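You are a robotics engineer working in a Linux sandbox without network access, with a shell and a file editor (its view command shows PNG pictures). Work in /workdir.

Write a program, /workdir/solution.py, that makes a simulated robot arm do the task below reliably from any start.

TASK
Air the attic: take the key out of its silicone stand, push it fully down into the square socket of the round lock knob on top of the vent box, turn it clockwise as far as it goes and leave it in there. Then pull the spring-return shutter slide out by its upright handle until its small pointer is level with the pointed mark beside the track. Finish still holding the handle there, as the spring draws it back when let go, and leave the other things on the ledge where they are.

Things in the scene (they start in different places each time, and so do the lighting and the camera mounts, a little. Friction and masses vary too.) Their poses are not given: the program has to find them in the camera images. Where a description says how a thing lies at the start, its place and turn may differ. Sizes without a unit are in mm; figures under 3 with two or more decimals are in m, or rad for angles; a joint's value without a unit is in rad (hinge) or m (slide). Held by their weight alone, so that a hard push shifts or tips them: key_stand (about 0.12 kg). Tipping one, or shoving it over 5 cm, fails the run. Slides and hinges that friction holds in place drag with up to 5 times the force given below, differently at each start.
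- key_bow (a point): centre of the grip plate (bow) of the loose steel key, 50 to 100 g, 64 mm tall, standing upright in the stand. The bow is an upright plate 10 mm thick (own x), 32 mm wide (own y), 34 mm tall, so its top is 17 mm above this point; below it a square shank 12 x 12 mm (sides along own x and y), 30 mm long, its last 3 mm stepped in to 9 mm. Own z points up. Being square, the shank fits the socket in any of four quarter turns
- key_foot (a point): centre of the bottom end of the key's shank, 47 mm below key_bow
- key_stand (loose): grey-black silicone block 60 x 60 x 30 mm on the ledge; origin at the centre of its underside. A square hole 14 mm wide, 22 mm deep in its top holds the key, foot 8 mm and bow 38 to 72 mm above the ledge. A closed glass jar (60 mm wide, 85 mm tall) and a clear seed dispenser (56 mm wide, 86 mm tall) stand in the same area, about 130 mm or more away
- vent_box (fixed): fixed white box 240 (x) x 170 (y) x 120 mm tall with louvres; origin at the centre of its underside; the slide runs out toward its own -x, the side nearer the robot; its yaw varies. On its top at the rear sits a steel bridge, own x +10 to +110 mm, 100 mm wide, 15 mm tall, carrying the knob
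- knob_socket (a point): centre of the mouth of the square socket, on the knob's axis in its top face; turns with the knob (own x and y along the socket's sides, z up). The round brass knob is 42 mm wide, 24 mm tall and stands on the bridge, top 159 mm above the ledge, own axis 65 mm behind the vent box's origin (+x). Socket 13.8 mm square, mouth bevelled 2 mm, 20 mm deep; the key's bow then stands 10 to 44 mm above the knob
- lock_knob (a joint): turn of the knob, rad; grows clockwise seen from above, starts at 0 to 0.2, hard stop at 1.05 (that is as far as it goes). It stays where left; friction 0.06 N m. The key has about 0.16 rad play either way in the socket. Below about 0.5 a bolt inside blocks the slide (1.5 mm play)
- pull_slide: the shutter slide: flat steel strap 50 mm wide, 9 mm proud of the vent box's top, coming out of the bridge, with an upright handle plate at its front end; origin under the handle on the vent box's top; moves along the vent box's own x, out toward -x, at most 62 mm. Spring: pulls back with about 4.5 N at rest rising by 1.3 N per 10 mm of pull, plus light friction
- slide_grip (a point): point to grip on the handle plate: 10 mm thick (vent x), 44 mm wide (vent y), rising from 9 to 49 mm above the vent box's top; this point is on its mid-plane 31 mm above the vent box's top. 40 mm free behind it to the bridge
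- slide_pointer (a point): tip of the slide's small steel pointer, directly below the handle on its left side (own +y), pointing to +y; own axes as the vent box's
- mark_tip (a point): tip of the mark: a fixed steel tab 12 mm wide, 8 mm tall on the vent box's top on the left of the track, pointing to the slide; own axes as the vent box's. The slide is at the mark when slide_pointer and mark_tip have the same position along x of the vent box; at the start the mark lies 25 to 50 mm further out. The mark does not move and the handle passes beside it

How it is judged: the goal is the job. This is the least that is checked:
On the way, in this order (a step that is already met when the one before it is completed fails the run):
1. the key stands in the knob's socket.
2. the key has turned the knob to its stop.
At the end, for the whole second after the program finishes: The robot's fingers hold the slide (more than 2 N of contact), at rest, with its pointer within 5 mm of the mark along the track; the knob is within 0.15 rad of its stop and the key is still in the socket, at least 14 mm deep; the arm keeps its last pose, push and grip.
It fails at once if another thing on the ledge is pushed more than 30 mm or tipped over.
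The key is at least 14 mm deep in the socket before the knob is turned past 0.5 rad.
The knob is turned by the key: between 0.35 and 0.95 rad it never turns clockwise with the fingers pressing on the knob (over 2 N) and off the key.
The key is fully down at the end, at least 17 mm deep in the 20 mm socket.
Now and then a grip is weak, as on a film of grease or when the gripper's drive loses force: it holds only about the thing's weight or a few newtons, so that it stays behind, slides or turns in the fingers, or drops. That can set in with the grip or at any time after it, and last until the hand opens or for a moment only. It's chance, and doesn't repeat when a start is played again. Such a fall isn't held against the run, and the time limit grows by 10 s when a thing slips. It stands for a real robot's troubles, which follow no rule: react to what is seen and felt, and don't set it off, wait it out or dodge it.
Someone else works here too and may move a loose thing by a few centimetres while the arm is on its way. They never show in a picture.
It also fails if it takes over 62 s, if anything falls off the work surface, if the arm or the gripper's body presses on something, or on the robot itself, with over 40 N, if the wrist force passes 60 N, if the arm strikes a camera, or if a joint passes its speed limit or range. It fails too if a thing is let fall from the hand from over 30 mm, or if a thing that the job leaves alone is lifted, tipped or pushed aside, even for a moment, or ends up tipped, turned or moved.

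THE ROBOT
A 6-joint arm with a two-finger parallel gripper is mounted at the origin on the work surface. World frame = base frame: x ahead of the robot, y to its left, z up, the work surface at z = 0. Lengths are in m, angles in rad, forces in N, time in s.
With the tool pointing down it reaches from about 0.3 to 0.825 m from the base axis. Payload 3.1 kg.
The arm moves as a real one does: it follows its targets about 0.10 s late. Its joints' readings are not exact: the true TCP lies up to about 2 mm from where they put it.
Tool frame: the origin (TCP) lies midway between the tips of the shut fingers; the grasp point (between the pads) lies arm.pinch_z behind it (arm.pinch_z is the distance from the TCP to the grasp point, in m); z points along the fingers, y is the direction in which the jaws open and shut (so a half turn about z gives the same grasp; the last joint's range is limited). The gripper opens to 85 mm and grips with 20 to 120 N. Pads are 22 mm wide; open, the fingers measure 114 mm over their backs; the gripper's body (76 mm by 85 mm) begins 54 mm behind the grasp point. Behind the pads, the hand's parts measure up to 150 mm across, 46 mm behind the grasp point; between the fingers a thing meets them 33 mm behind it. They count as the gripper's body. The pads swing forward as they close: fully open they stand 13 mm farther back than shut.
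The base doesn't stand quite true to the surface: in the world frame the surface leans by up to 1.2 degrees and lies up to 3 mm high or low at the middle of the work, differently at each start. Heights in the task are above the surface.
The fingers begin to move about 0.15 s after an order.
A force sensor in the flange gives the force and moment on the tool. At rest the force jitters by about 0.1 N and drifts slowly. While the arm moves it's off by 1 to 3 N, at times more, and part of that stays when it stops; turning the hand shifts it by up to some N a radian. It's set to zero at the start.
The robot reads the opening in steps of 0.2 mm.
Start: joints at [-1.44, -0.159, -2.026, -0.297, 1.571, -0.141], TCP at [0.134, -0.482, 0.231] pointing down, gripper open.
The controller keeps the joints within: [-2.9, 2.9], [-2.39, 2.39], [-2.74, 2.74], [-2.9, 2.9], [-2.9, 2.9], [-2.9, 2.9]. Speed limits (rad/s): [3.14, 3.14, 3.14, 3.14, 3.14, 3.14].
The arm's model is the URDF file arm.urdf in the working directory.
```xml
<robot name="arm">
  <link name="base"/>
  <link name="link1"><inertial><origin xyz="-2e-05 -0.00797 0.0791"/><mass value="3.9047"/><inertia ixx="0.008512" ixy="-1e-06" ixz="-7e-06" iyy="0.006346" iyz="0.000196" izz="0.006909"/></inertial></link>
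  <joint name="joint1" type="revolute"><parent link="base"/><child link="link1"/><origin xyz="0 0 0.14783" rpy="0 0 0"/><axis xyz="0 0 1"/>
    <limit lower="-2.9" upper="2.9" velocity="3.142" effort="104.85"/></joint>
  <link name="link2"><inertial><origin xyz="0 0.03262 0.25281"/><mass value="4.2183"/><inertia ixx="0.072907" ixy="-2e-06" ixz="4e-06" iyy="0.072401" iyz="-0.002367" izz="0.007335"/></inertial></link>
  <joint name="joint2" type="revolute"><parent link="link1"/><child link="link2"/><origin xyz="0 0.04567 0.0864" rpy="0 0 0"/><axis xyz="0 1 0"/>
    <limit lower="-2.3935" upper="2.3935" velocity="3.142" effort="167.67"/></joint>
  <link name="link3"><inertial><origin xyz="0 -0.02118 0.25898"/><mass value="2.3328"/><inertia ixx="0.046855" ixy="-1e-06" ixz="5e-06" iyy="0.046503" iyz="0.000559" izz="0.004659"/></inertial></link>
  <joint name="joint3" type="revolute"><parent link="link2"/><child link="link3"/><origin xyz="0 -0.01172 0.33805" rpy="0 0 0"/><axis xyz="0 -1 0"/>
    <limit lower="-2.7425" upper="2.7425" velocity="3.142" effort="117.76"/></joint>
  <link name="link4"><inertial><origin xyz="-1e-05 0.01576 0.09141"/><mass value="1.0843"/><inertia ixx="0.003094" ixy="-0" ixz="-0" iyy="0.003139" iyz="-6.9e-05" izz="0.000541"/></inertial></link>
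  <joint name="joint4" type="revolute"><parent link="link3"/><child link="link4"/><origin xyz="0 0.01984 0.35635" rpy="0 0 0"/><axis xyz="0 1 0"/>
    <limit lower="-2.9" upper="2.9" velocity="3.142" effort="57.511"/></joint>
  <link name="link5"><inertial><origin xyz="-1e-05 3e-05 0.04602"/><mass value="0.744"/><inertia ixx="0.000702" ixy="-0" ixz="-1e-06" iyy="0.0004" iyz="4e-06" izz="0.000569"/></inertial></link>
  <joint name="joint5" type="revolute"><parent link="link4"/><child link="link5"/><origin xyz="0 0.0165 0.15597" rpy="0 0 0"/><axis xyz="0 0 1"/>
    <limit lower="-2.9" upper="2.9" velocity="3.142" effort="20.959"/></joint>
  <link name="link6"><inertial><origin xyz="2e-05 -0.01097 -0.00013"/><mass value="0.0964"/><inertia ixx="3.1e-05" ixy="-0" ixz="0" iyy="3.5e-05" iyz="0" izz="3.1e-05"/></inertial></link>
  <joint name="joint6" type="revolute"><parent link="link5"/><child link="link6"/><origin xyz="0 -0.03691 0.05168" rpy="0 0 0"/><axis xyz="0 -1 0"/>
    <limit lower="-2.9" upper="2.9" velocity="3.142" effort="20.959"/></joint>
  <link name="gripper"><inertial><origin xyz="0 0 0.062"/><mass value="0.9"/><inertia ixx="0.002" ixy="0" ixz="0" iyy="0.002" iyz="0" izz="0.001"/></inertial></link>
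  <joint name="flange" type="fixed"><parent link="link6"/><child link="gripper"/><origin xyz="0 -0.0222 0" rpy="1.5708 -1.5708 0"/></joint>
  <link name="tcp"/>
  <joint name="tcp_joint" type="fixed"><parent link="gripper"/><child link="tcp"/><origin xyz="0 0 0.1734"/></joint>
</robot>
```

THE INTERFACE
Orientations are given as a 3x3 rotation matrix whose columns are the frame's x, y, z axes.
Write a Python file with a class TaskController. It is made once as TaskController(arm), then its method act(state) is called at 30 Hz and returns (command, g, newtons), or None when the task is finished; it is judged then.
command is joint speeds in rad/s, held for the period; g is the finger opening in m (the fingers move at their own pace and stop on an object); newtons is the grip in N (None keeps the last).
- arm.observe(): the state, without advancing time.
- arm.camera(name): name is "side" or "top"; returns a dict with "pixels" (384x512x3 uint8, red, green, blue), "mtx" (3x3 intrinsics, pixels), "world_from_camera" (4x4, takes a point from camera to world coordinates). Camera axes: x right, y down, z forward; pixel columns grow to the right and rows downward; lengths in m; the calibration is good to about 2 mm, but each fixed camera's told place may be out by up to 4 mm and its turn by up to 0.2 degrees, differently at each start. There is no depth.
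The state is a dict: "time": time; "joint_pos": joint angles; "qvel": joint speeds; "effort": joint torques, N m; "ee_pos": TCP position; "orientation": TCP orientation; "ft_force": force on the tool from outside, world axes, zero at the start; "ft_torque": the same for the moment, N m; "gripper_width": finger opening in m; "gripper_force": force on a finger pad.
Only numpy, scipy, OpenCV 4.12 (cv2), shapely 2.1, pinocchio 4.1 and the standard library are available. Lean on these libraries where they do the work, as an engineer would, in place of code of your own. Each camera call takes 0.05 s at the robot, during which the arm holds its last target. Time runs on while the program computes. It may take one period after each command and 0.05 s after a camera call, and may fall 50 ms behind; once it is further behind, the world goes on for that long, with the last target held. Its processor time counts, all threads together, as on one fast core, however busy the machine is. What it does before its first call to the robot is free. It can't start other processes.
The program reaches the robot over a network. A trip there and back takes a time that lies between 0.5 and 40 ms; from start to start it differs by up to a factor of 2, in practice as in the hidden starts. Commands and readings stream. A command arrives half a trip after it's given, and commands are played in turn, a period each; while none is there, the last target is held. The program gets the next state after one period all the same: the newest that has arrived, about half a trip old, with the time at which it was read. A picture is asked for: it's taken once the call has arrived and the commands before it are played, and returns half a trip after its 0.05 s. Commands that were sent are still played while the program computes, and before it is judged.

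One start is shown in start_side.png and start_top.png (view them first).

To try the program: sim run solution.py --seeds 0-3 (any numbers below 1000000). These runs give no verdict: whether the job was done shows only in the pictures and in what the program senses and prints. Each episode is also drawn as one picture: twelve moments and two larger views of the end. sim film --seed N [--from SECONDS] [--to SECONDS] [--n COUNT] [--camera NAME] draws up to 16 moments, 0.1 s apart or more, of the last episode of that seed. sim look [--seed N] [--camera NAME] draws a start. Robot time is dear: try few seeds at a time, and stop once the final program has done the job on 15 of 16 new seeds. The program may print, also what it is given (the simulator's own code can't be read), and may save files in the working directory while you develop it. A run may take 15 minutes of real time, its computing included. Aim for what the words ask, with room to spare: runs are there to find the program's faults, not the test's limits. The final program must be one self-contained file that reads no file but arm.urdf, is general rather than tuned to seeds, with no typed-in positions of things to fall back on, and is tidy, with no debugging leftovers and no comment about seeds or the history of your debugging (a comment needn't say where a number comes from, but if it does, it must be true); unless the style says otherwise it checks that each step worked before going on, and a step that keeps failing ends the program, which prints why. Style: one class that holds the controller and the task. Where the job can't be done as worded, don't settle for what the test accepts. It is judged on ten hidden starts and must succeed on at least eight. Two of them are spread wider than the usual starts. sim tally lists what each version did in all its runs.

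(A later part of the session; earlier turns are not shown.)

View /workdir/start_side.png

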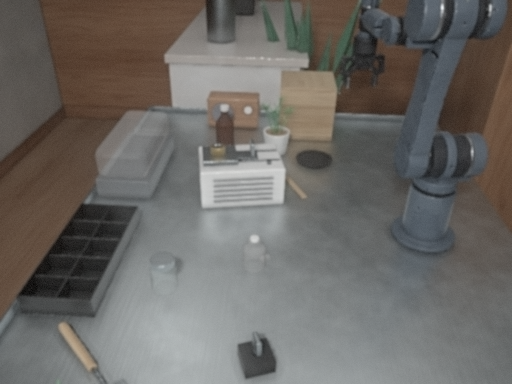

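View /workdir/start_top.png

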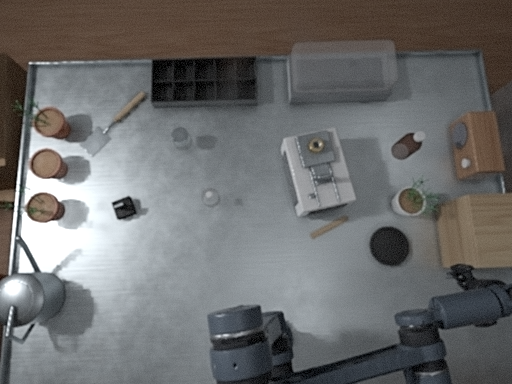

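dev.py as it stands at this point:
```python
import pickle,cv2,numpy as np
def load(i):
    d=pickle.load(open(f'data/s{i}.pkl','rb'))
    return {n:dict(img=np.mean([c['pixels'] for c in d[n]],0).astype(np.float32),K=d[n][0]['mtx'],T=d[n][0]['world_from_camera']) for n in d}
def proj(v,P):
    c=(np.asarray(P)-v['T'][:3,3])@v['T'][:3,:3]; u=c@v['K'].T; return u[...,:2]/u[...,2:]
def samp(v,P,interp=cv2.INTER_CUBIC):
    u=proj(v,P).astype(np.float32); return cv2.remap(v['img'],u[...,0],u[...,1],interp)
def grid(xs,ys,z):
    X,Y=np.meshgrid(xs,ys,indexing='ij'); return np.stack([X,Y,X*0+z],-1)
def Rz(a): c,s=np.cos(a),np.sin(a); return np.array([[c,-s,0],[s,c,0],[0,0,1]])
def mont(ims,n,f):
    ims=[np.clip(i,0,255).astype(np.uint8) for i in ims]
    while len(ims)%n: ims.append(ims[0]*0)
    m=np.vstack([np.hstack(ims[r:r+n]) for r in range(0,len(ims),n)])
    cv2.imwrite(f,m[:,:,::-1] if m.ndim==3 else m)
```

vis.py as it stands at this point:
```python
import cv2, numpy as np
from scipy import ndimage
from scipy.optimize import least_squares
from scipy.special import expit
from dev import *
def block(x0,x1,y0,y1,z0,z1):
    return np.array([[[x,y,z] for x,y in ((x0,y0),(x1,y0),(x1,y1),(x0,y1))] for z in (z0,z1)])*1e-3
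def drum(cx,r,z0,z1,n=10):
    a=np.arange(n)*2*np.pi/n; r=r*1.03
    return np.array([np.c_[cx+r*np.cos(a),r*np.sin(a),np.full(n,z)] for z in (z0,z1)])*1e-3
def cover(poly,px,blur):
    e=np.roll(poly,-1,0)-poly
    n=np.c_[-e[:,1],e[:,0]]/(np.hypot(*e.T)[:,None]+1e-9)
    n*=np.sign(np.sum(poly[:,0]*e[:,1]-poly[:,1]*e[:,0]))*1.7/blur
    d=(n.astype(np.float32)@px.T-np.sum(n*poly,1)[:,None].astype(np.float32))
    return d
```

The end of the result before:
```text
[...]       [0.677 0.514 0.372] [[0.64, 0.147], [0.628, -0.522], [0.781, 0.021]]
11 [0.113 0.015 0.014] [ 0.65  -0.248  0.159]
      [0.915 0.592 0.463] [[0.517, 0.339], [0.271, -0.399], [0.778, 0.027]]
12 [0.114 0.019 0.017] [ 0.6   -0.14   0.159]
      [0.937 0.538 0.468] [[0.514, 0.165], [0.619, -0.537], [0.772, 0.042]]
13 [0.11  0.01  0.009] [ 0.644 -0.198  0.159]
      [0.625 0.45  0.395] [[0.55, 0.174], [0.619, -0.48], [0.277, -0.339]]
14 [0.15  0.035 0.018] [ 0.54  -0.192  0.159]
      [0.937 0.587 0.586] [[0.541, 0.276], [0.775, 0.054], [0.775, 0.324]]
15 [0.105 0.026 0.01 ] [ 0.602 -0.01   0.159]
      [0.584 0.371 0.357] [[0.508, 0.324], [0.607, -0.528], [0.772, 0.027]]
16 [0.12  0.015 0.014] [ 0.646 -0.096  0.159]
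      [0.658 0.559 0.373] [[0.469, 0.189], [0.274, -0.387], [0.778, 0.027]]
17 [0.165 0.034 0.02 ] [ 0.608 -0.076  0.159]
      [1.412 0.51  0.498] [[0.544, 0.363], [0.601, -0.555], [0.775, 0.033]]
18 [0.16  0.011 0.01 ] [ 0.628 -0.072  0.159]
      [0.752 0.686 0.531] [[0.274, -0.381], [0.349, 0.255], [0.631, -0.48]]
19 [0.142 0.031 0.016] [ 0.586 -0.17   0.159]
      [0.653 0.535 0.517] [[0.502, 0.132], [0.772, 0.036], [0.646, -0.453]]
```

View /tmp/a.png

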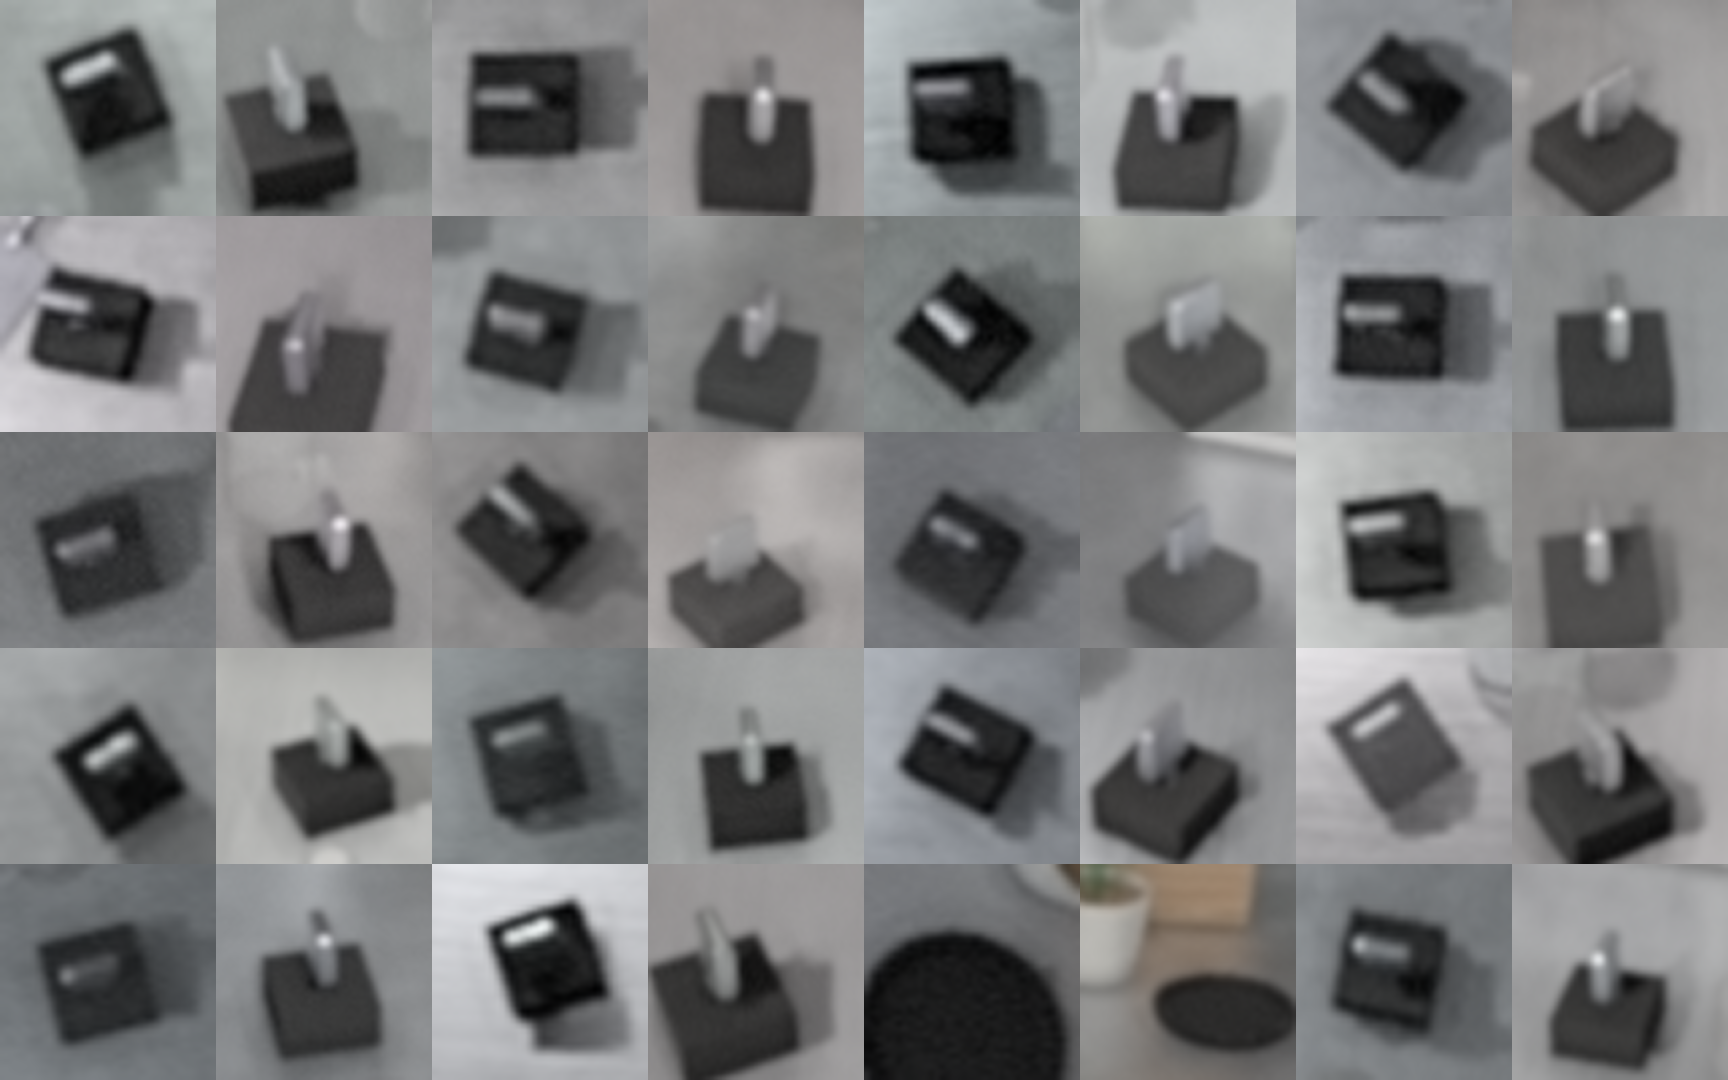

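```bash
cd /workdir; cat > vis.py <<'E'
import cv2
import numpy as np
from scipy import ndimage
from scipy.optimize import least_squares
from scipy.spatial.transform import Rotation

MM=1e-3
UP=np.array([0,0,1.])
class V:
    @staticmethod
    def rot_z(a):
        c, s = np.cos(a), np.sin(a)
        return np.array([[c, -s, 0], [s, c, 0], [0, 0, 1]])

    @staticmethod
    def block(x0, x1, y0, y1, z0, z1):
        ring = ((x0, y0), (x1, y0), (x1, y1), (x0, y1))
        return MM * np.array([[(x, y, z) for x, y in ring] for z in (z0, z1)])

    @staticmethod
    def drum(x, r, z0, z1, n=10):
        a = np.arange(n) * 2 * np.pi / n
        return MM * np.array([np.c_[x + r * np.cos(a), r * np.sin(a), np.full(n, z)] for z in (z0, z1)])

    def __init__(self):
        b=self.block
        self.key_model=[b(-6,6,-6,6,30,38), b(-5,5,-16,16,38,72)]
        self.stand_model=[b(-30,30,-30,30,0,30)]+self.key_model
        self.box_model=[b(-120,120,-85,85,0,120), b(-105,10,-30,-26,120,124), b(-47,10,-25,25,120,129), b(-105,10,26,30,120,124),
                        b(10,110,-50,50,120,135), b(-40,-30,-22,22,129,169), self.drum(65,21.5,135,159), b(58,72,-7,7,158.9,159)]

    @staticmethod
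    def project(view, points):
        T = view["world_from_camera"]
        uvw = (points - T[:3, 3]) @ T[:3, :3] @ view["mtx"].T
        return uvw[..., :2] / uvw[..., 2:]

    def sample(self, view, points, image=None):
        uv = self.project(view, points).astype(np.float32)
        return cv2.remap(view["pixels"] if image is None else image, uv[..., 0], uv[..., 1], cv2.INTER_LINEAR, borderMode=cv2.BORDER_REPLICATE)

    @staticmethod
    def coverage(polygon, px, blur):
        edge = np.roll(polygon, -1, 0) - polygon
        turn = np.sign(np.sum(polygon[:, 0] * edge[:, 1] - polygon[:, 1] * edge[:, 0]))
        normal = edge[:, ::-1] * [-1, 1] * (turn * 0.85 / blur / (np.hypot(*edge.T)[:, None] + 1e-9))
        lines = np.c_[normal, -np.sum(normal * polygon, 1)].astype(np.float32)
        return np.prod(0.5 + 0.5 * np.tanh(lines @ px), 0)

    def render(self, view, solids, px):
        """one layer per visible face; px is 3xN homogeneous"""
        eye = view["world_from_camera"][:3, 3]
        blur=view['blur']
        layers, clear = [], np.ones(px.shape[1], np.float32)
        for solid in solids[::-1]:
            n = solid.shape[1]
            corners = solid.reshape(-1, 3)
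            uv = self.project(view, corners)
            lo, hi = uv.min(0) - 3, uv.max(0) + 3
            near = np.flatnonzero((px[0] > lo[0]) & (px[0] < hi[0]) & (px[1] > lo[1]) & (px[1] < hi[1]))
            sub=px[:,near]
            hull = cv2.convexHull(uv.astype(np.float32), returnPoints=False)[:, 0]
            alpha = self.coverage(uv[hull], sub, blur) * clear[near]
            clear[near] -= alpha
            i = np.arange(n)
            faces = [i[::-1], i + n] + list(np.c_[i, (i + 1) % n, (i + 1) % n + n, i + n])
            a, b, c = corners[np.array([f[:3] for f in faces]).T]
            facing = np.sum(np.cross(b - a, c - b) * (eye - a), 1) > 0
            share = np.array([self.coverage(uv[f], sub, blur) for f, seen in zip(faces, facing) if seen]) + 1e-6
            layer = np.zeros((len(share), px.shape[1]), np.float32)
            layer[:, near] = share * (alpha / share.sum(0))
            layers.append(layer)
        return np.vstack(layers), clear

    def window(self, view, points, margin):
        mask = np.zeros(view["pixels"].shape[:2], np.uint8)
        hull = cv2.convexHull(np.round(self.project(view, points.reshape(-1, 3))).astype(np.int32))
        cv2.fillConvexPoly(mask, hull, 1)
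        cv2.polylines(mask, [hull], True, 1, 2 * margin)
        v, u = np.nonzero(mask)
        return np.array([u, v, np.ones_like(u)], np.float32), view["pixels"][v, u].mean(1)

    def misfit(self, view, solids, window, full=False):
        px, grey = window
        layers, clear = self.render(view, solids, px)
        u, v = (px[:2] - px[:2].mean(1, keepdims=True)) / 30
        ground = np.array([px[2], u, v]) * clear
        A = np.vstack([layers, ground]).astype(float)
        shade = np.linalg.solve(A @ A.T + 1e-2 * np.eye(len(A)), A @ (grey - grey.mean()))
        res = shade @ A - (grey - grey.mean())
        return (res, shade+grey.mean()) if full else res

    def place(self, model, pose, z):
        R = self.rot_z(pose[2])
        return [s @ R.T + [pose[0], pose[1], z] for s in model]

    def refine(self, view, build, start, window, scale, steps=12):
        start=np.array(start,float); scale=np.array(scale)
        f = lambda d: self.misfit(view, build(start + (d - 1) * scale), window)
        fit = least_squares(f, np.ones(len(start)), diff_step=0.01, loss="soft_l1", f_scale=0.25 * window[1].std(), max_nfev=steps, xtol=4e-3, ftol=1e-4)
        return start + (fit.x - 1) * scale, np.sqrt(np.mean(fit.fun ** 2)) / window[1].std()

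    @staticmethod
    def plane(x0, x1, y0, y1, z, step):
        x, y = np.meshgrid(np.arange(x0, x1, step), np.arange(y0, y1, step), indexing="ij")
        return np.dstack([x, y, np.full_like(x, z)])

    @staticmethod
    def ring(image, radius, n):
        a = np.arange(n) * 2 * np.pi / n
        return np.array([np.roll(image, (round(radius * c), round(radius * s)), (0, 1)) for c, s in zip(np.cos(a), np.sin(a))])

    @staticmethod
    def peaks(score, points, count):
        rows, cols = np.nonzero((score == ndimage.maximum_filter(score, 15)) & (score > 0))
        best = np.argsort(-score[rows, cols])[:count]
        return points[rows[best], cols[best]]

    def spot_knob(self, view):
        points = self.plane(0.25, 0.9, -0.6, 0.6, 0.159, 2 * MM)
        rgb = cv2.GaussianBlur(self.sample(view, points), (0, 0), 1)
        r, g, b = cv2.split(rgb)
        grey = (r + g + b) / 3
        brass = (np.minimum(r, 1.15 * g) - b) / (grey + 30)
        ringed = self.ring(brass, 8, 8).mean(0) - self.ring(brass, 17, 8).mean(0)
        holed = 1 - grey / (self.ring(grey, 7, 8).min(0) + 1)
        return self.peaks(ringed.clip(0) * holed.clip(0), points, 1)[0]

    def fit_box(self, view, knob, yaws):
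        model=[s-[0.065,0,0] for s in self.box_model]
        build=lambda p: self.place(model,p,0)
        if len(yaws)>1:
            win=self.window(view, self.drum(-15,75,120,135)+[knob[0],knob[1],0],1)
            win=(win[0][:,::3],win[1][::3])
            yaw=min(yaws,key=lambda a:np.abs(self.misfit(view,build([knob[0],knob[1],a]),win)).sum())
        else: yaw=yaws[0]
        p=[knob[0],knob[1],yaw]
        for k in range(2):
            s=build(p)
            win=self.window(view,np.vstack([s[0][1],s[6][1]]),3)
            p,e=self.refine(view,build,p,win,[.005,.005,.05])
        return p,e
E
cat > v3.py <<'E'
from dev import *
from vis import V
import time
o=V()
def views(i):
    L=load(i); return {n:dict(pixels=v['img'],mtx=v['K'],world_from_camera=v['T'],blur={'top':.55,'side':.9}[n]) for n,v in L.items()},L
if __name__=='__main__':
  acc={'top':[],'side':[]};P={}
  for i in range(20):
    W,L=views(i); t=time.process_time()
    k=o.spot_knob(W['top']); t1=time.process_time()
    p,e=o.fit_box(W['top'],k,np.arange(-1.2,1.21,.15)); t2=time.process_time()
    q,f=o.fit_box(W['side'],p,[p[2]]); t3=time.process_time()
    print(i,p.round(4),round(e,2),(q-p).round(4),round(f,2),np.diff([t,t1,t2,t3]).round(2))
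    P[i]=dict(top=p,side=q)
    for n,pp in P[i].items():
        G=grid(np.arange(.14,-.14,-.0005),np.arange(.11,-.11,-.0005),.124)
        acc[n].append(samp(L[n],(G-[.065,0,0])@Rz(pp[2]).T+[pp[0],pp[1],0]))
  pickle.dump(P,open('data/box.pkl','wb'))
  mont([cv2.resize(np.median(acc[n],0)*1.2,None,fx=2,fy=2) for n in acc],2,'/tmp/a.png')
  mont([cv2.resize(a,None,fx=.5,fy=.5) for n in acc for a in acc[n]],8,'/tmp/b.png')
E
OPENBLAS_NUM_THREADS=1 python v3.py
```

View /tmp/a.png

View /tmp/b.png

```text
0 [ 0.5562 -0.1319  0.2734] 0.53 [ 0.0038 -0.0018  0.02  ] 0.4 [0.05 0.4  0.21]
1 [ 0.563  -0.0925  1.4314] 0.75 [0.0107 0.002  0.0937] 0.5 [0.03 0.66 0.58]
2 [ 0.6254  0.0152 -0.1414] 0.56 [ 0.0021  0.0034 -0.0125] 0.46 [0.03 0.51 0.27]
3 [ 0.6678 -0.1797 -0.2446] 0.6 [ 0.0029  0.0126 -0.0016] 0.29 [0.02 0.3  0.19]
4 [ 0.624  -0.1736  1.3506] 0.79 [-0.0123 -0.0017  0.132 ] 0.49 [0.02 0.37 0.17]
5 [ 0.6408 -0.2192 -1.3336] 0.75 [0.0002 0.0082 0.0292] 0.59 [0.02 0.41 0.32]
6 [ 0.5901 -0.0868 -1.1937] 0.78 [-0.0158 -0.0157 -0.1557] 0.6 [0.02 0.42 0.28]
7 [ 0.6156 -0.0643 -0.1566] 0.6 [ 0.0054  0.0007 -0.0116] 0.27 [0.02 0.21 0.16]
8 [ 0.5834 -0.0665 -1.0262] 0.84 [-0.0309  0.0192 -0.2535] 0.63 [0.02 0.43 0.39]
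9 [ 0.5938 -0.0896 -1.1993] 0.82 [-0.0191 -0.0022 -0.1325] 0.64 [0.02 0.29 0.45]
10 [ 0.6055 -0.0958 -0.2144] 0.62 [0.0003 0.0121 0.0207] 0.26 [0.03 0.4  0.26]
11 [ 0.6491 -0.2461 -0.2795] 0.59 [ 0.0086 -0.0036 -0.0041] 0.27 [0.02 0.26 0.33]
12 [ 0.5999 -0.139   0.056 ] 0.63 [ 0.0055 -0.0116 -0.0197] 0.43 [0.03 0.47 0.26]
13 [ 0.6442 -0.1968 -0.1446] 0.58 [-0.0058 -0.001  -0.0034] 0.41 [0.03 0.21 0.27]
14 [ 0.5414 -0.1911  0.2203] 0.56 [ 0.0058 -0.0074  0.0195] 0.38 [0.03 0.45 0.21]
15 [ 0.5961 -0.0183  1.3664] 0.84 [0.0019 0.0097 0.0447] 0.61 [0.02 0.63 0.53]
16 [ 0.6438 -0.0938 -0.0816] 0.55 [ 0.0096 -0.011  -0.014 ] 0.27 [0.02 0.55 0.3 ]
17 [ 0.6083 -0.0758 -0.2692] 0.56 [ 0.0049 -0.0141 -0.0183] 0.4 [0.03 0.42 0.25]
18 [ 0.6271 -0.0708 -0.2685] 0.55 [ 0.0038 -0.0068 -0.0045] 0.29 [0.02 0.14 0.21]
19 [ 0.5742 -0.1739  1.4531] 0.79 [ 0.0005 -0.      0.0275] 0.62 [0.02 0.47 0.35]
```

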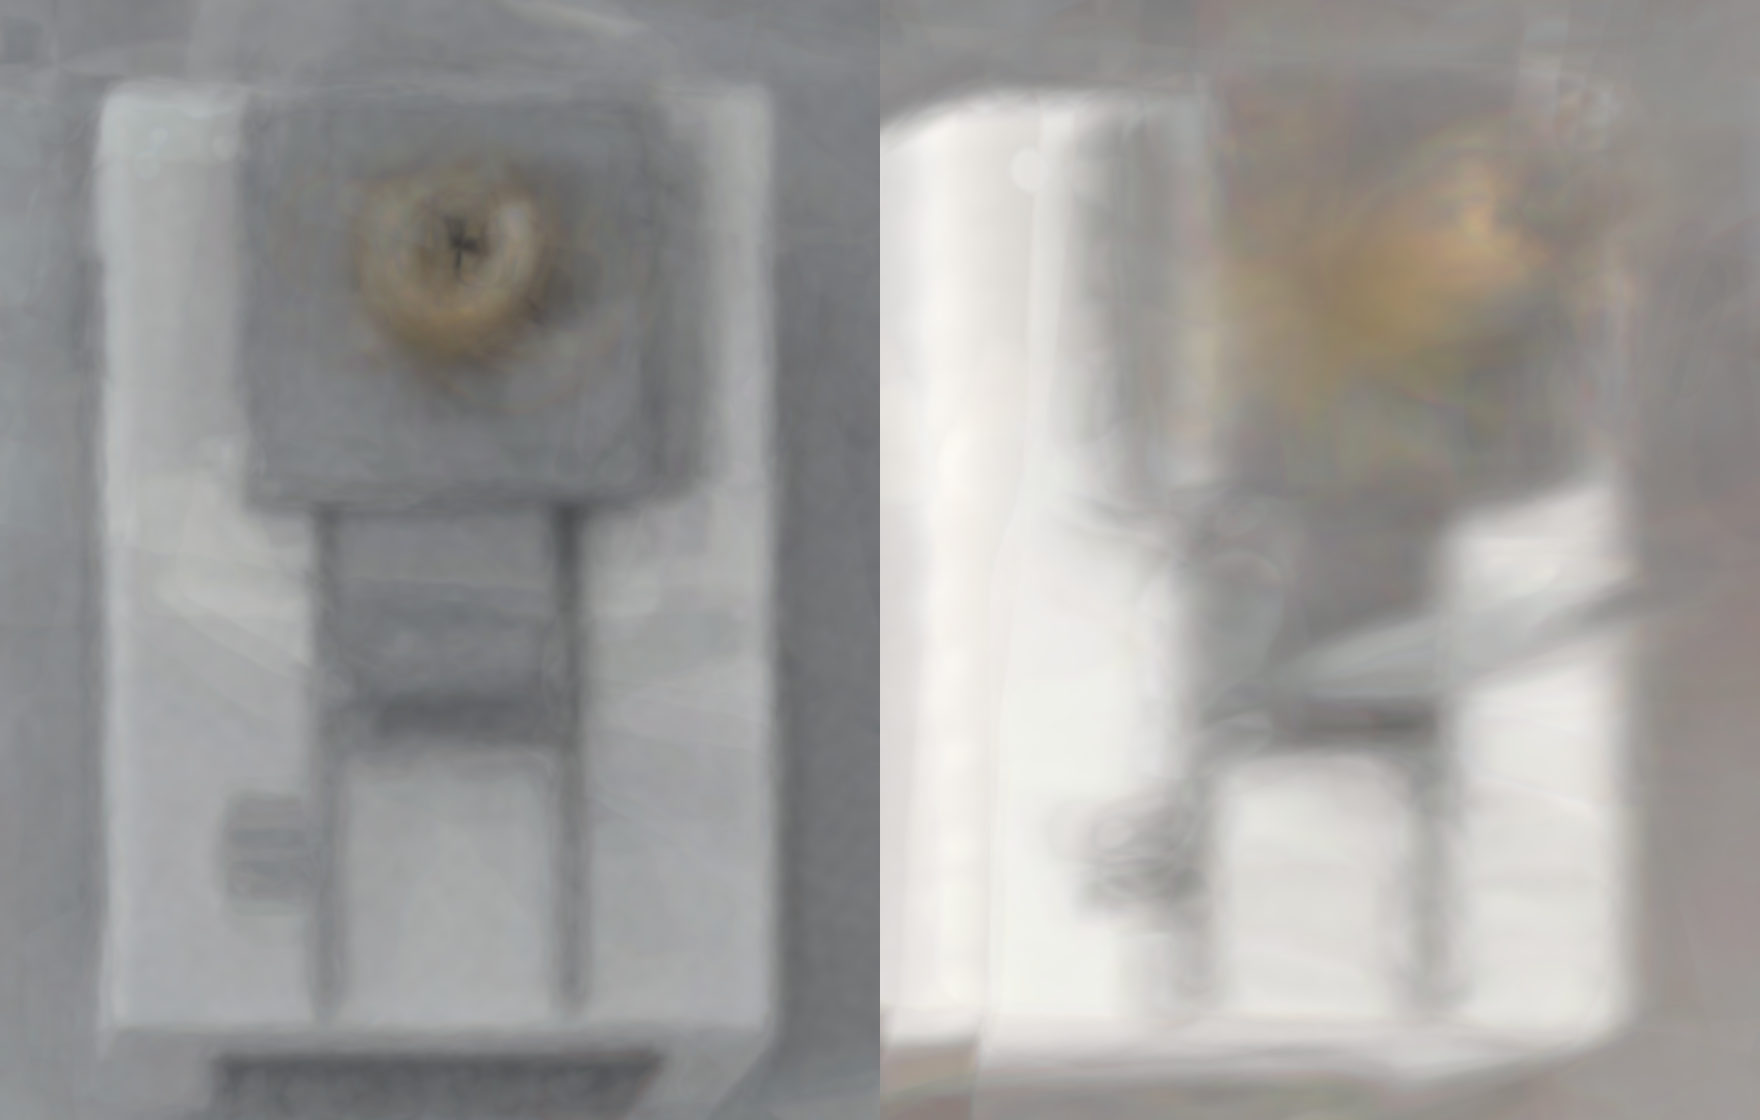

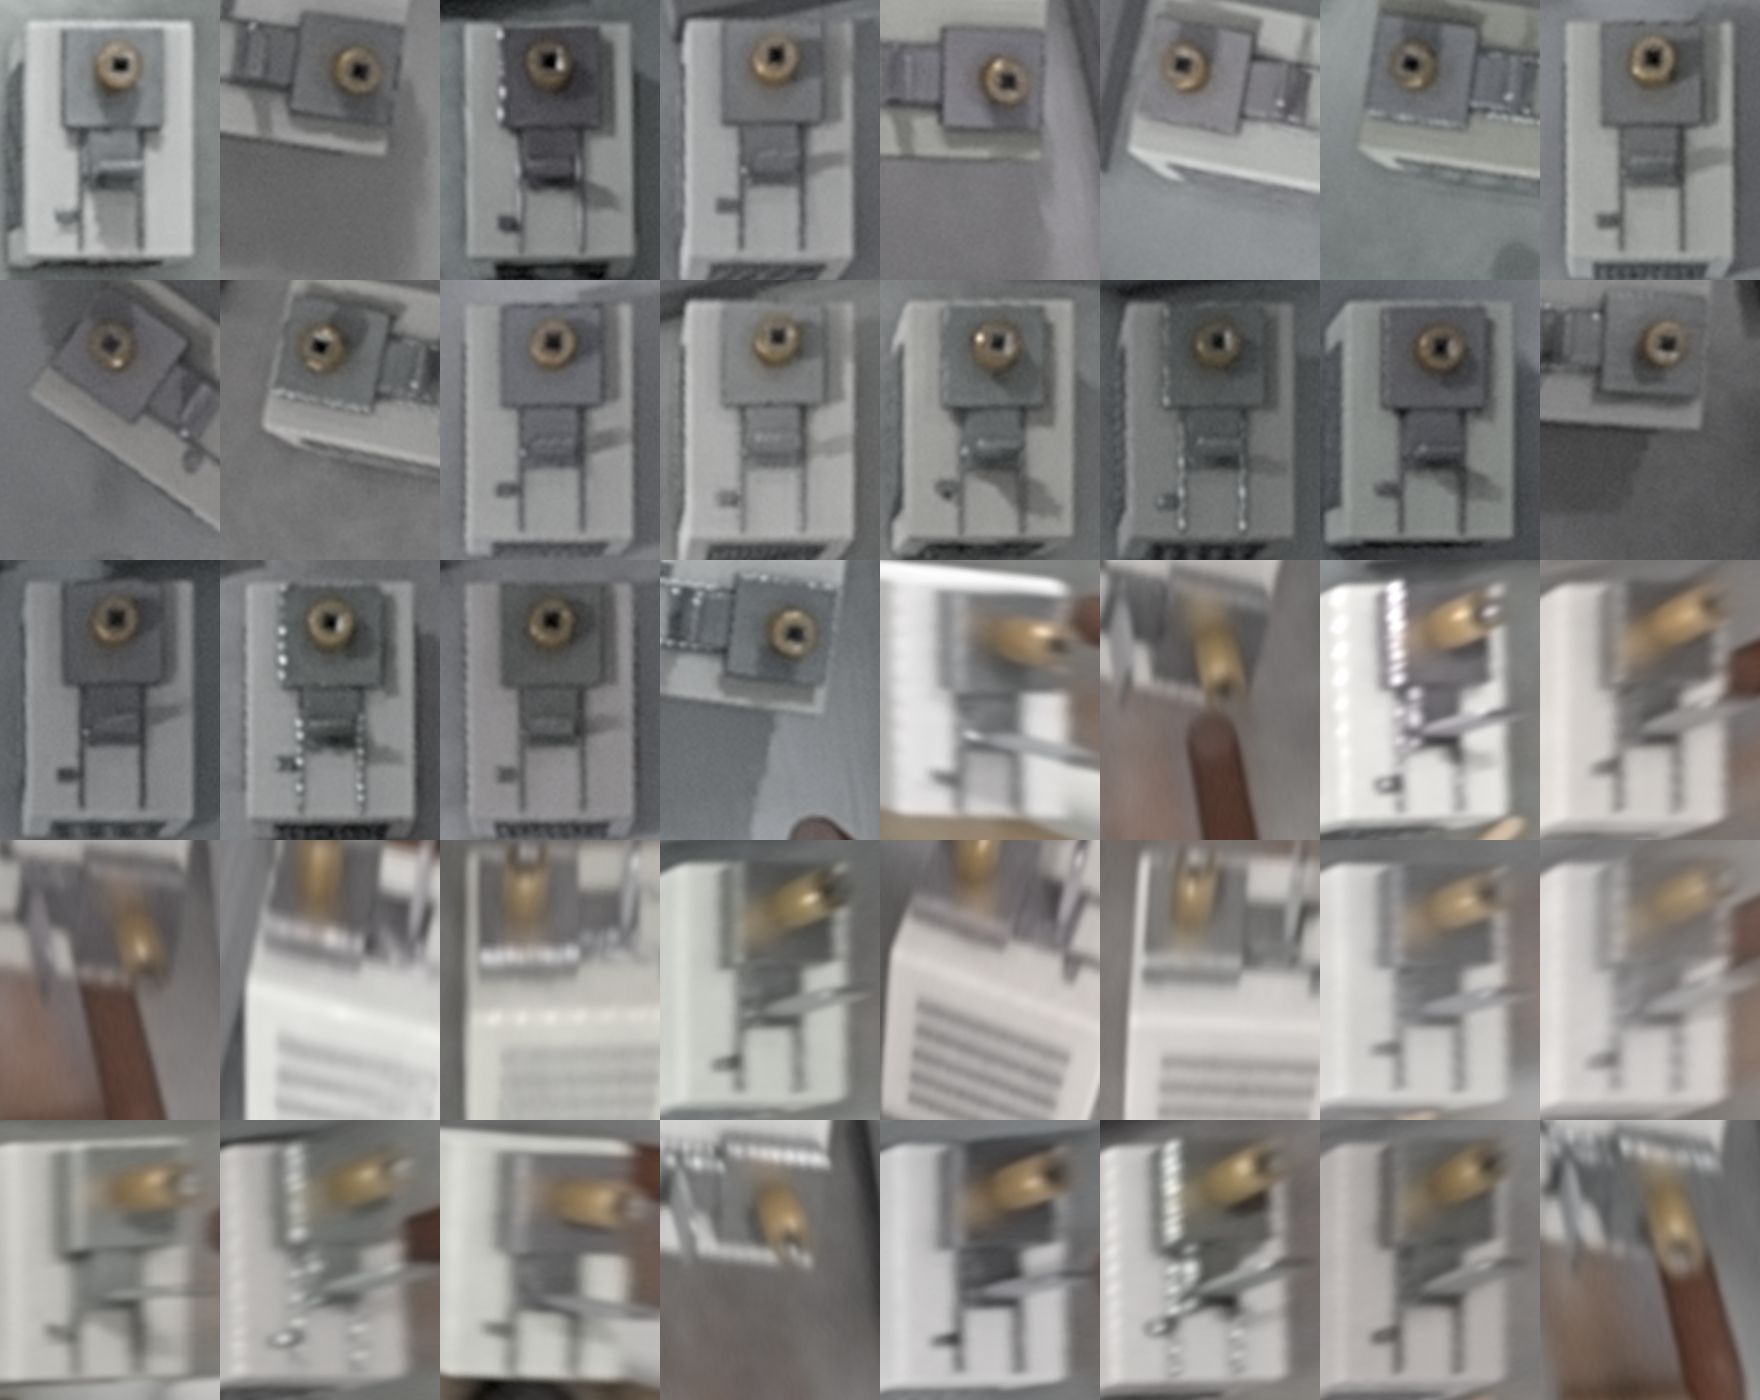

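```bash
cd /workdir; python - <<'E'
s=open('vis.py').read()
s=s.replace("self.drum(-15,75,120,135)","self.drum(-70,140,120,135)").replace("::3]","::5]")
s=s.replace("b(-47,10,-25,25,120,129)","b(-49,10,-25,25,120,129)").replace("b(-105,10,-30,-26,120,124)","b(-113,10,-32,-27,120,123)").replace("b(-105,10,26,30,120,124)","b(-113,10,27,32,120,123)")
open('vis.py','w').write(s)
E
OPENBLAS_NUM_THREADS=1 python v3.py
```

View /tmp/a.png

```text
0 [ 0.5565 -0.1319  0.2743] 0.52 [ 0.0036 -0.0021  0.0219] 0.39 [0.04 0.36 0.21]
1 [ 0.5787 -0.0862 -0.2931] 0.61 [-0.0019  0.0041  0.0215] 0.26 [0.03 0.23 0.22]
2 [ 0.6259  0.0152 -0.1379] 0.55 [ 0.0019  0.003  -0.013 ] 0.45 [0.03 0.25 0.27]
3 [ 0.6678 -0.1806 -0.2414] 0.57 [ 0.0034  0.0132 -0.0008] 0.29 [0.02 0.46 0.3 ]
4 [ 0.6267 -0.175  -0.2461] 0.68 [0.0046 0.0055 0.0157] 0.28 [0.03 0.39 0.19]
5 [ 0.6545 -0.2118  0.0505] 0.6 [-0.0005 -0.0046 -0.0314] 0.3 [0.03 0.39 0.22]
6 [ 0.6018 -0.0933  0.221 ] 0.58 [-0.0016  0.0002  0.0047] 0.32 [0.03 0.53 0.13]
7 [ 0.6158 -0.0644 -0.1522] 0.58 [ 0.0056  0.0005 -0.0117] 0.27 [0.02 0.18 0.21]
8 [ 0.5755 -0.0701 -0.0659] 0.69 [ 0.0028 -0.004  -0.003 ] 0.36 [0.03 0.35 0.23]
9 [ 0.5941 -0.0883  0.1708] 0.61 [-0.0016  0.0141 -0.004 ] 0.34 [0.03 0.3  0.19]
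10 [ 0.6057 -0.096  -0.2105] 0.6 [0.0006 0.012  0.0206] 0.25 [0.02 0.22 0.14]
11 [ 0.6492 -0.2461 -0.2771] 0.59 [ 0.0089 -0.0037 -0.0039] 0.27 [0.02 0.19 0.22]
12 [ 0.6001 -0.1393  0.0544] 0.62 [ 0.0057 -0.0111 -0.0119] 0.42 [0.02 0.19 0.19]
13 [ 0.6442 -0.1968 -0.1459] 0.58 [-0.0056 -0.0008  0.0001] 0.41 [0.02 0.23 0.2 ]
14 [ 0.5416 -0.191   0.2246] 0.54 [ 0.0056 -0.0077  0.0153] 0.37 [0.02 0.26 0.15]
15 [ 0.6031 -0.0087 -0.2795] 0.57 [-0.0026  0.0087 -0.0041] 0.41 [0.03 0.33 0.31]
16 [ 0.6441 -0.0944 -0.0766] 0.53 [ 0.0096 -0.0108 -0.0158] 0.27 [0.02 0.34 0.19]
17 [ 0.6084 -0.0759 -0.2666] 0.56 [ 0.0049 -0.0138 -0.0196] 0.4 [0.02 0.18 0.24]
18 [ 0.6273 -0.0709 -0.2633] 0.54 [ 0.0041 -0.0069 -0.0045] 0.29 [0.02 0.24 0.26]
19 [ 0.5866 -0.1713 -0.2466] 0.55 [-0.0011  0.0055 -0.0326] 0.31 [0.02 0.55 0.19]
```

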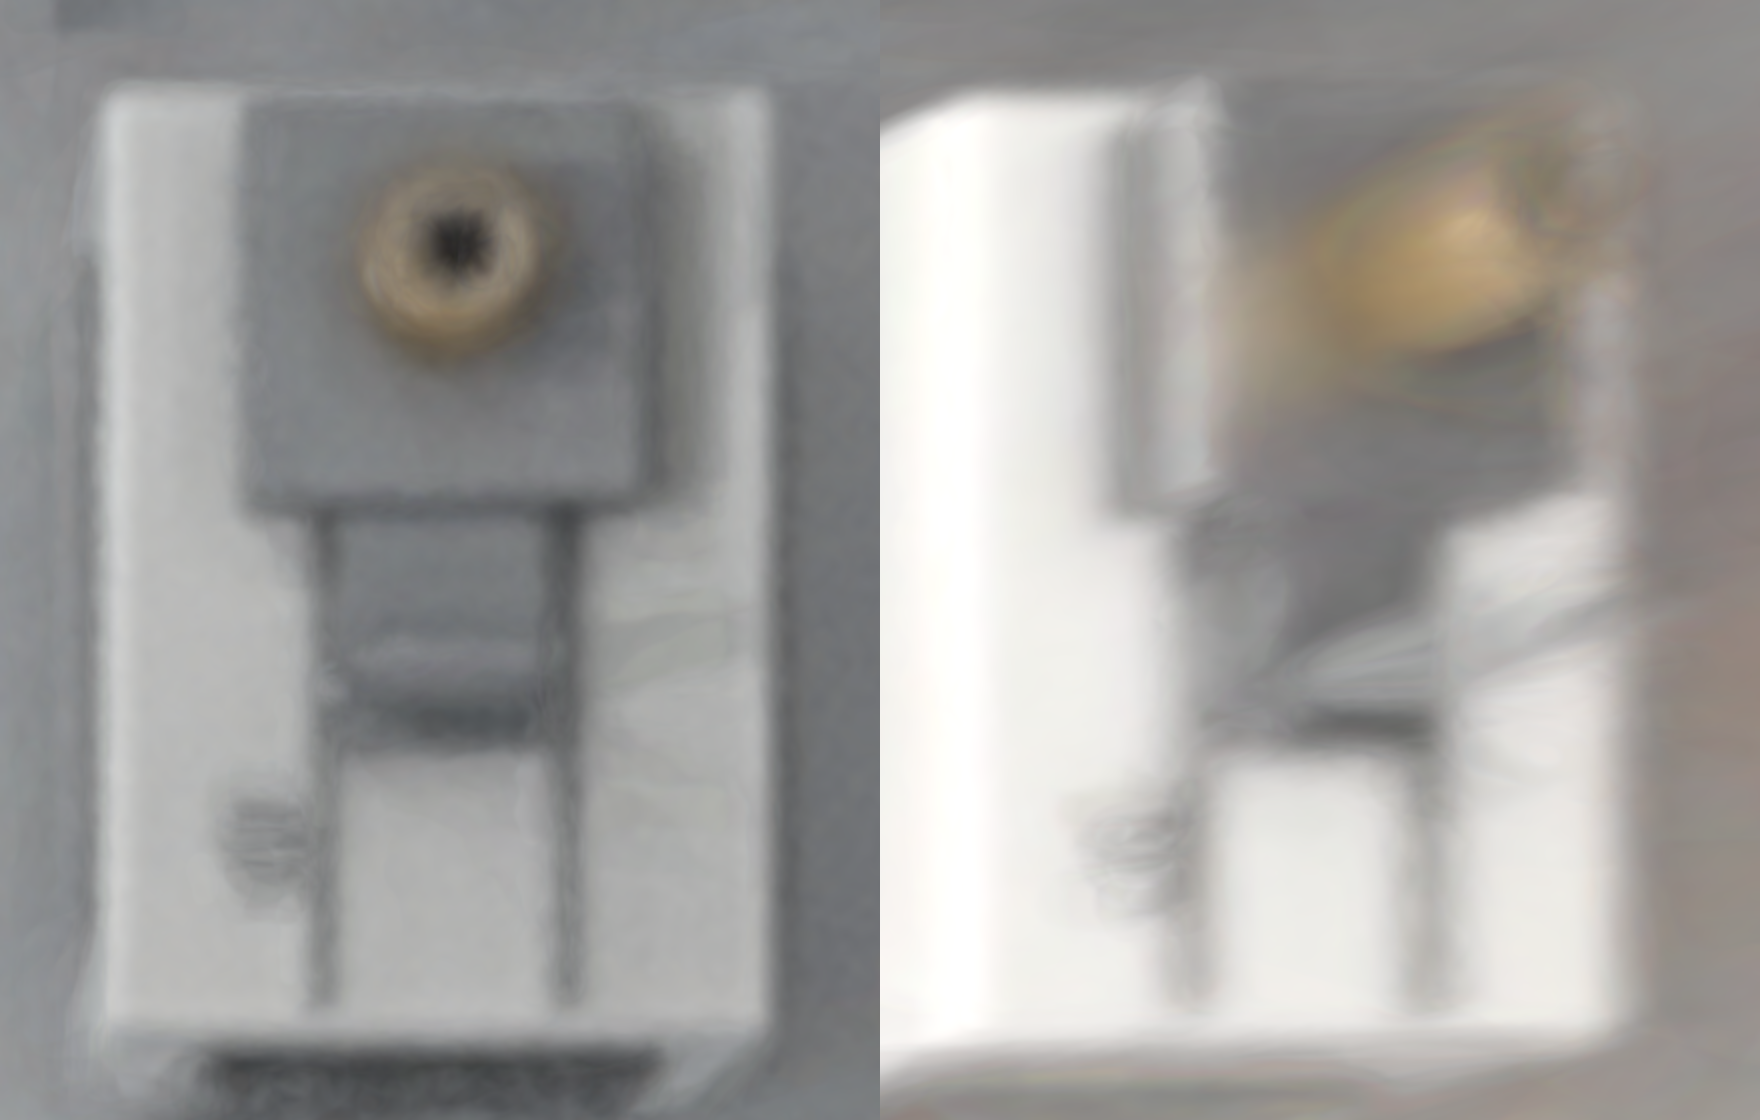

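```bash
cd /workdir; sed -i 's/b(-49,10,-25/b(-47,10,-25/; s/b(-113,10,-32,-27,120,123)/b(-112,10,-33,-28,120,123)/; s/b(-113,10,27,32,120,123)/b(-112,10,28,33,120,123)/' vis.py; OPENBLAS_NUM_THREADS=1 python v3.py >/dev/null; cat > v4.py <<'E'
from v3 import *
P=pickle.load(open('data/box.pkl','rb'))
b=o.block
ims=[];out=[]
for i in range(20):
    W,L=views(i);row=[]
    for n in ('top','side'):
        p=P[i][n];v=W[n]
        pl=lambda m:o.place([s-[.065,0,0] for s in m],p,0)
        win=o.window(v,pl([b(-105,-42,40,62,120,120)])[0],1)
        xs=np.arange(-95,-50,1.)
        e=[np.mean(o.misfit(v,pl([b(-112,10,28,33,120,123),b(x-6,x+6,36,52,120,128)]),win)**2) for x in xs]
        k=np.argmin(e); m=xs[k]+.5*(e[k-1]-e[k+1])/(e[k-1]+e[k+1]-2*e[k])
        win=o.window(v,pl([b(-45,-22,-15,15,133,165)])[0],0)
        xs=np.arange(-42,-28,.5)
        e2=[np.mean(o.misfit(v,pl(o.box_model[:5]+[b(x-5,x+5,-22,22,129,169)]),win)**2) for x in xs]
        row+=[m,e[k]/np.median(e),xs[np.argmin(e2)]]
        G=grid(np.arange(-.02,-.125,-.0005),np.arange(.08,-.0,-.0005),.124)
        im=samp(L[n],(G-[.065,0,0])@Rz(p[2]).T+[p[0],p[1],0]); im[int((-20-m)*2),:40]=(255,0,0);im[30,:40]=(0,0,255); ims.append(im)
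    print(i,np.round(row,2),round(row[0]-row[3],1));out.append(row)
print(np.median(out,0))
mont(ims,10,'/tmp/a.png')
E
OPENBLAS_NUM_THREADS=1 python v4.py
```

View /tmp/a.png

```text
0 [-7.787e+01  2.400e-01 -4.200e+01 -7.888e+01  7.000e-02 -3.500e+01] 1.0
1 [-6.037e+01  1.500e-01 -3.600e+01 -6.193e+01  3.000e-02 -3.350e+01] 1.6
2 [-83.24   0.11 -41.5  -84.93   0.19 -33.5 ] 1.7
3 [-6.560e+01  1.300e-01 -4.150e+01 -6.753e+01  3.000e-02 -3.450e+01] 1.9
4 [-67.1    0.2  -34.   -66.     0.07 -34.  ] -1.1
5 [-82.78   0.18 -42.   -82.37   0.42 -35.  ] -0.4
6 [-79.     0.63 -37.5  -80.8    0.28 -34.5 ] 1.8
7 [-8.087e+01  2.500e-01 -3.450e+01 -8.322e+01  4.000e-02 -3.450e+01] 2.4
8 [-53.83   0.4  -33.5  -56.22   0.2  -33.5 ] 2.4
9 [-67.2    0.21 -42.   -66.8    0.08 -33.5 ] -0.4
10 [-6.956e+01  1.900e-01 -3.900e+01 -6.864e+01  4.000e-02 -3.300e+01] -0.9
11 [-78.54   0.15 -42.   -79.68   0.08 -34.5 ] 1.1
12 [-68.79   0.29 -42.   -72.22   0.32 -34.5 ] 3.4
13 [-81.64   0.42 -39.   -79.88   0.55 -31.5 ] -1.8
14 [-69.58   0.17 -42.   -70.42   0.15 -39.  ] 0.8
15 [-70.45   0.33 -42.   -69.57   0.16 -32.5 ] -0.9
16 [-7.499e+01  8.000e-02 -3.000e+01 -7.975e+01  2.000e-02 -3.450e+01] 4.8
17 [-63.6    0.17 -40.   -66.27   0.44 -32.5 ] 2.7
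18 [-7.444e+01  1.400e-01 -2.850e+01 -7.548e+01  5.000e-02 -3.450e+01] 1.0
19 [-59.58   0.15 -39.5  -62.4    0.23 -33.  ] 2.8
[-70.01318418   0.18774401 -39.75       -71.32078911   0.11891096
 -34.25      ]
```

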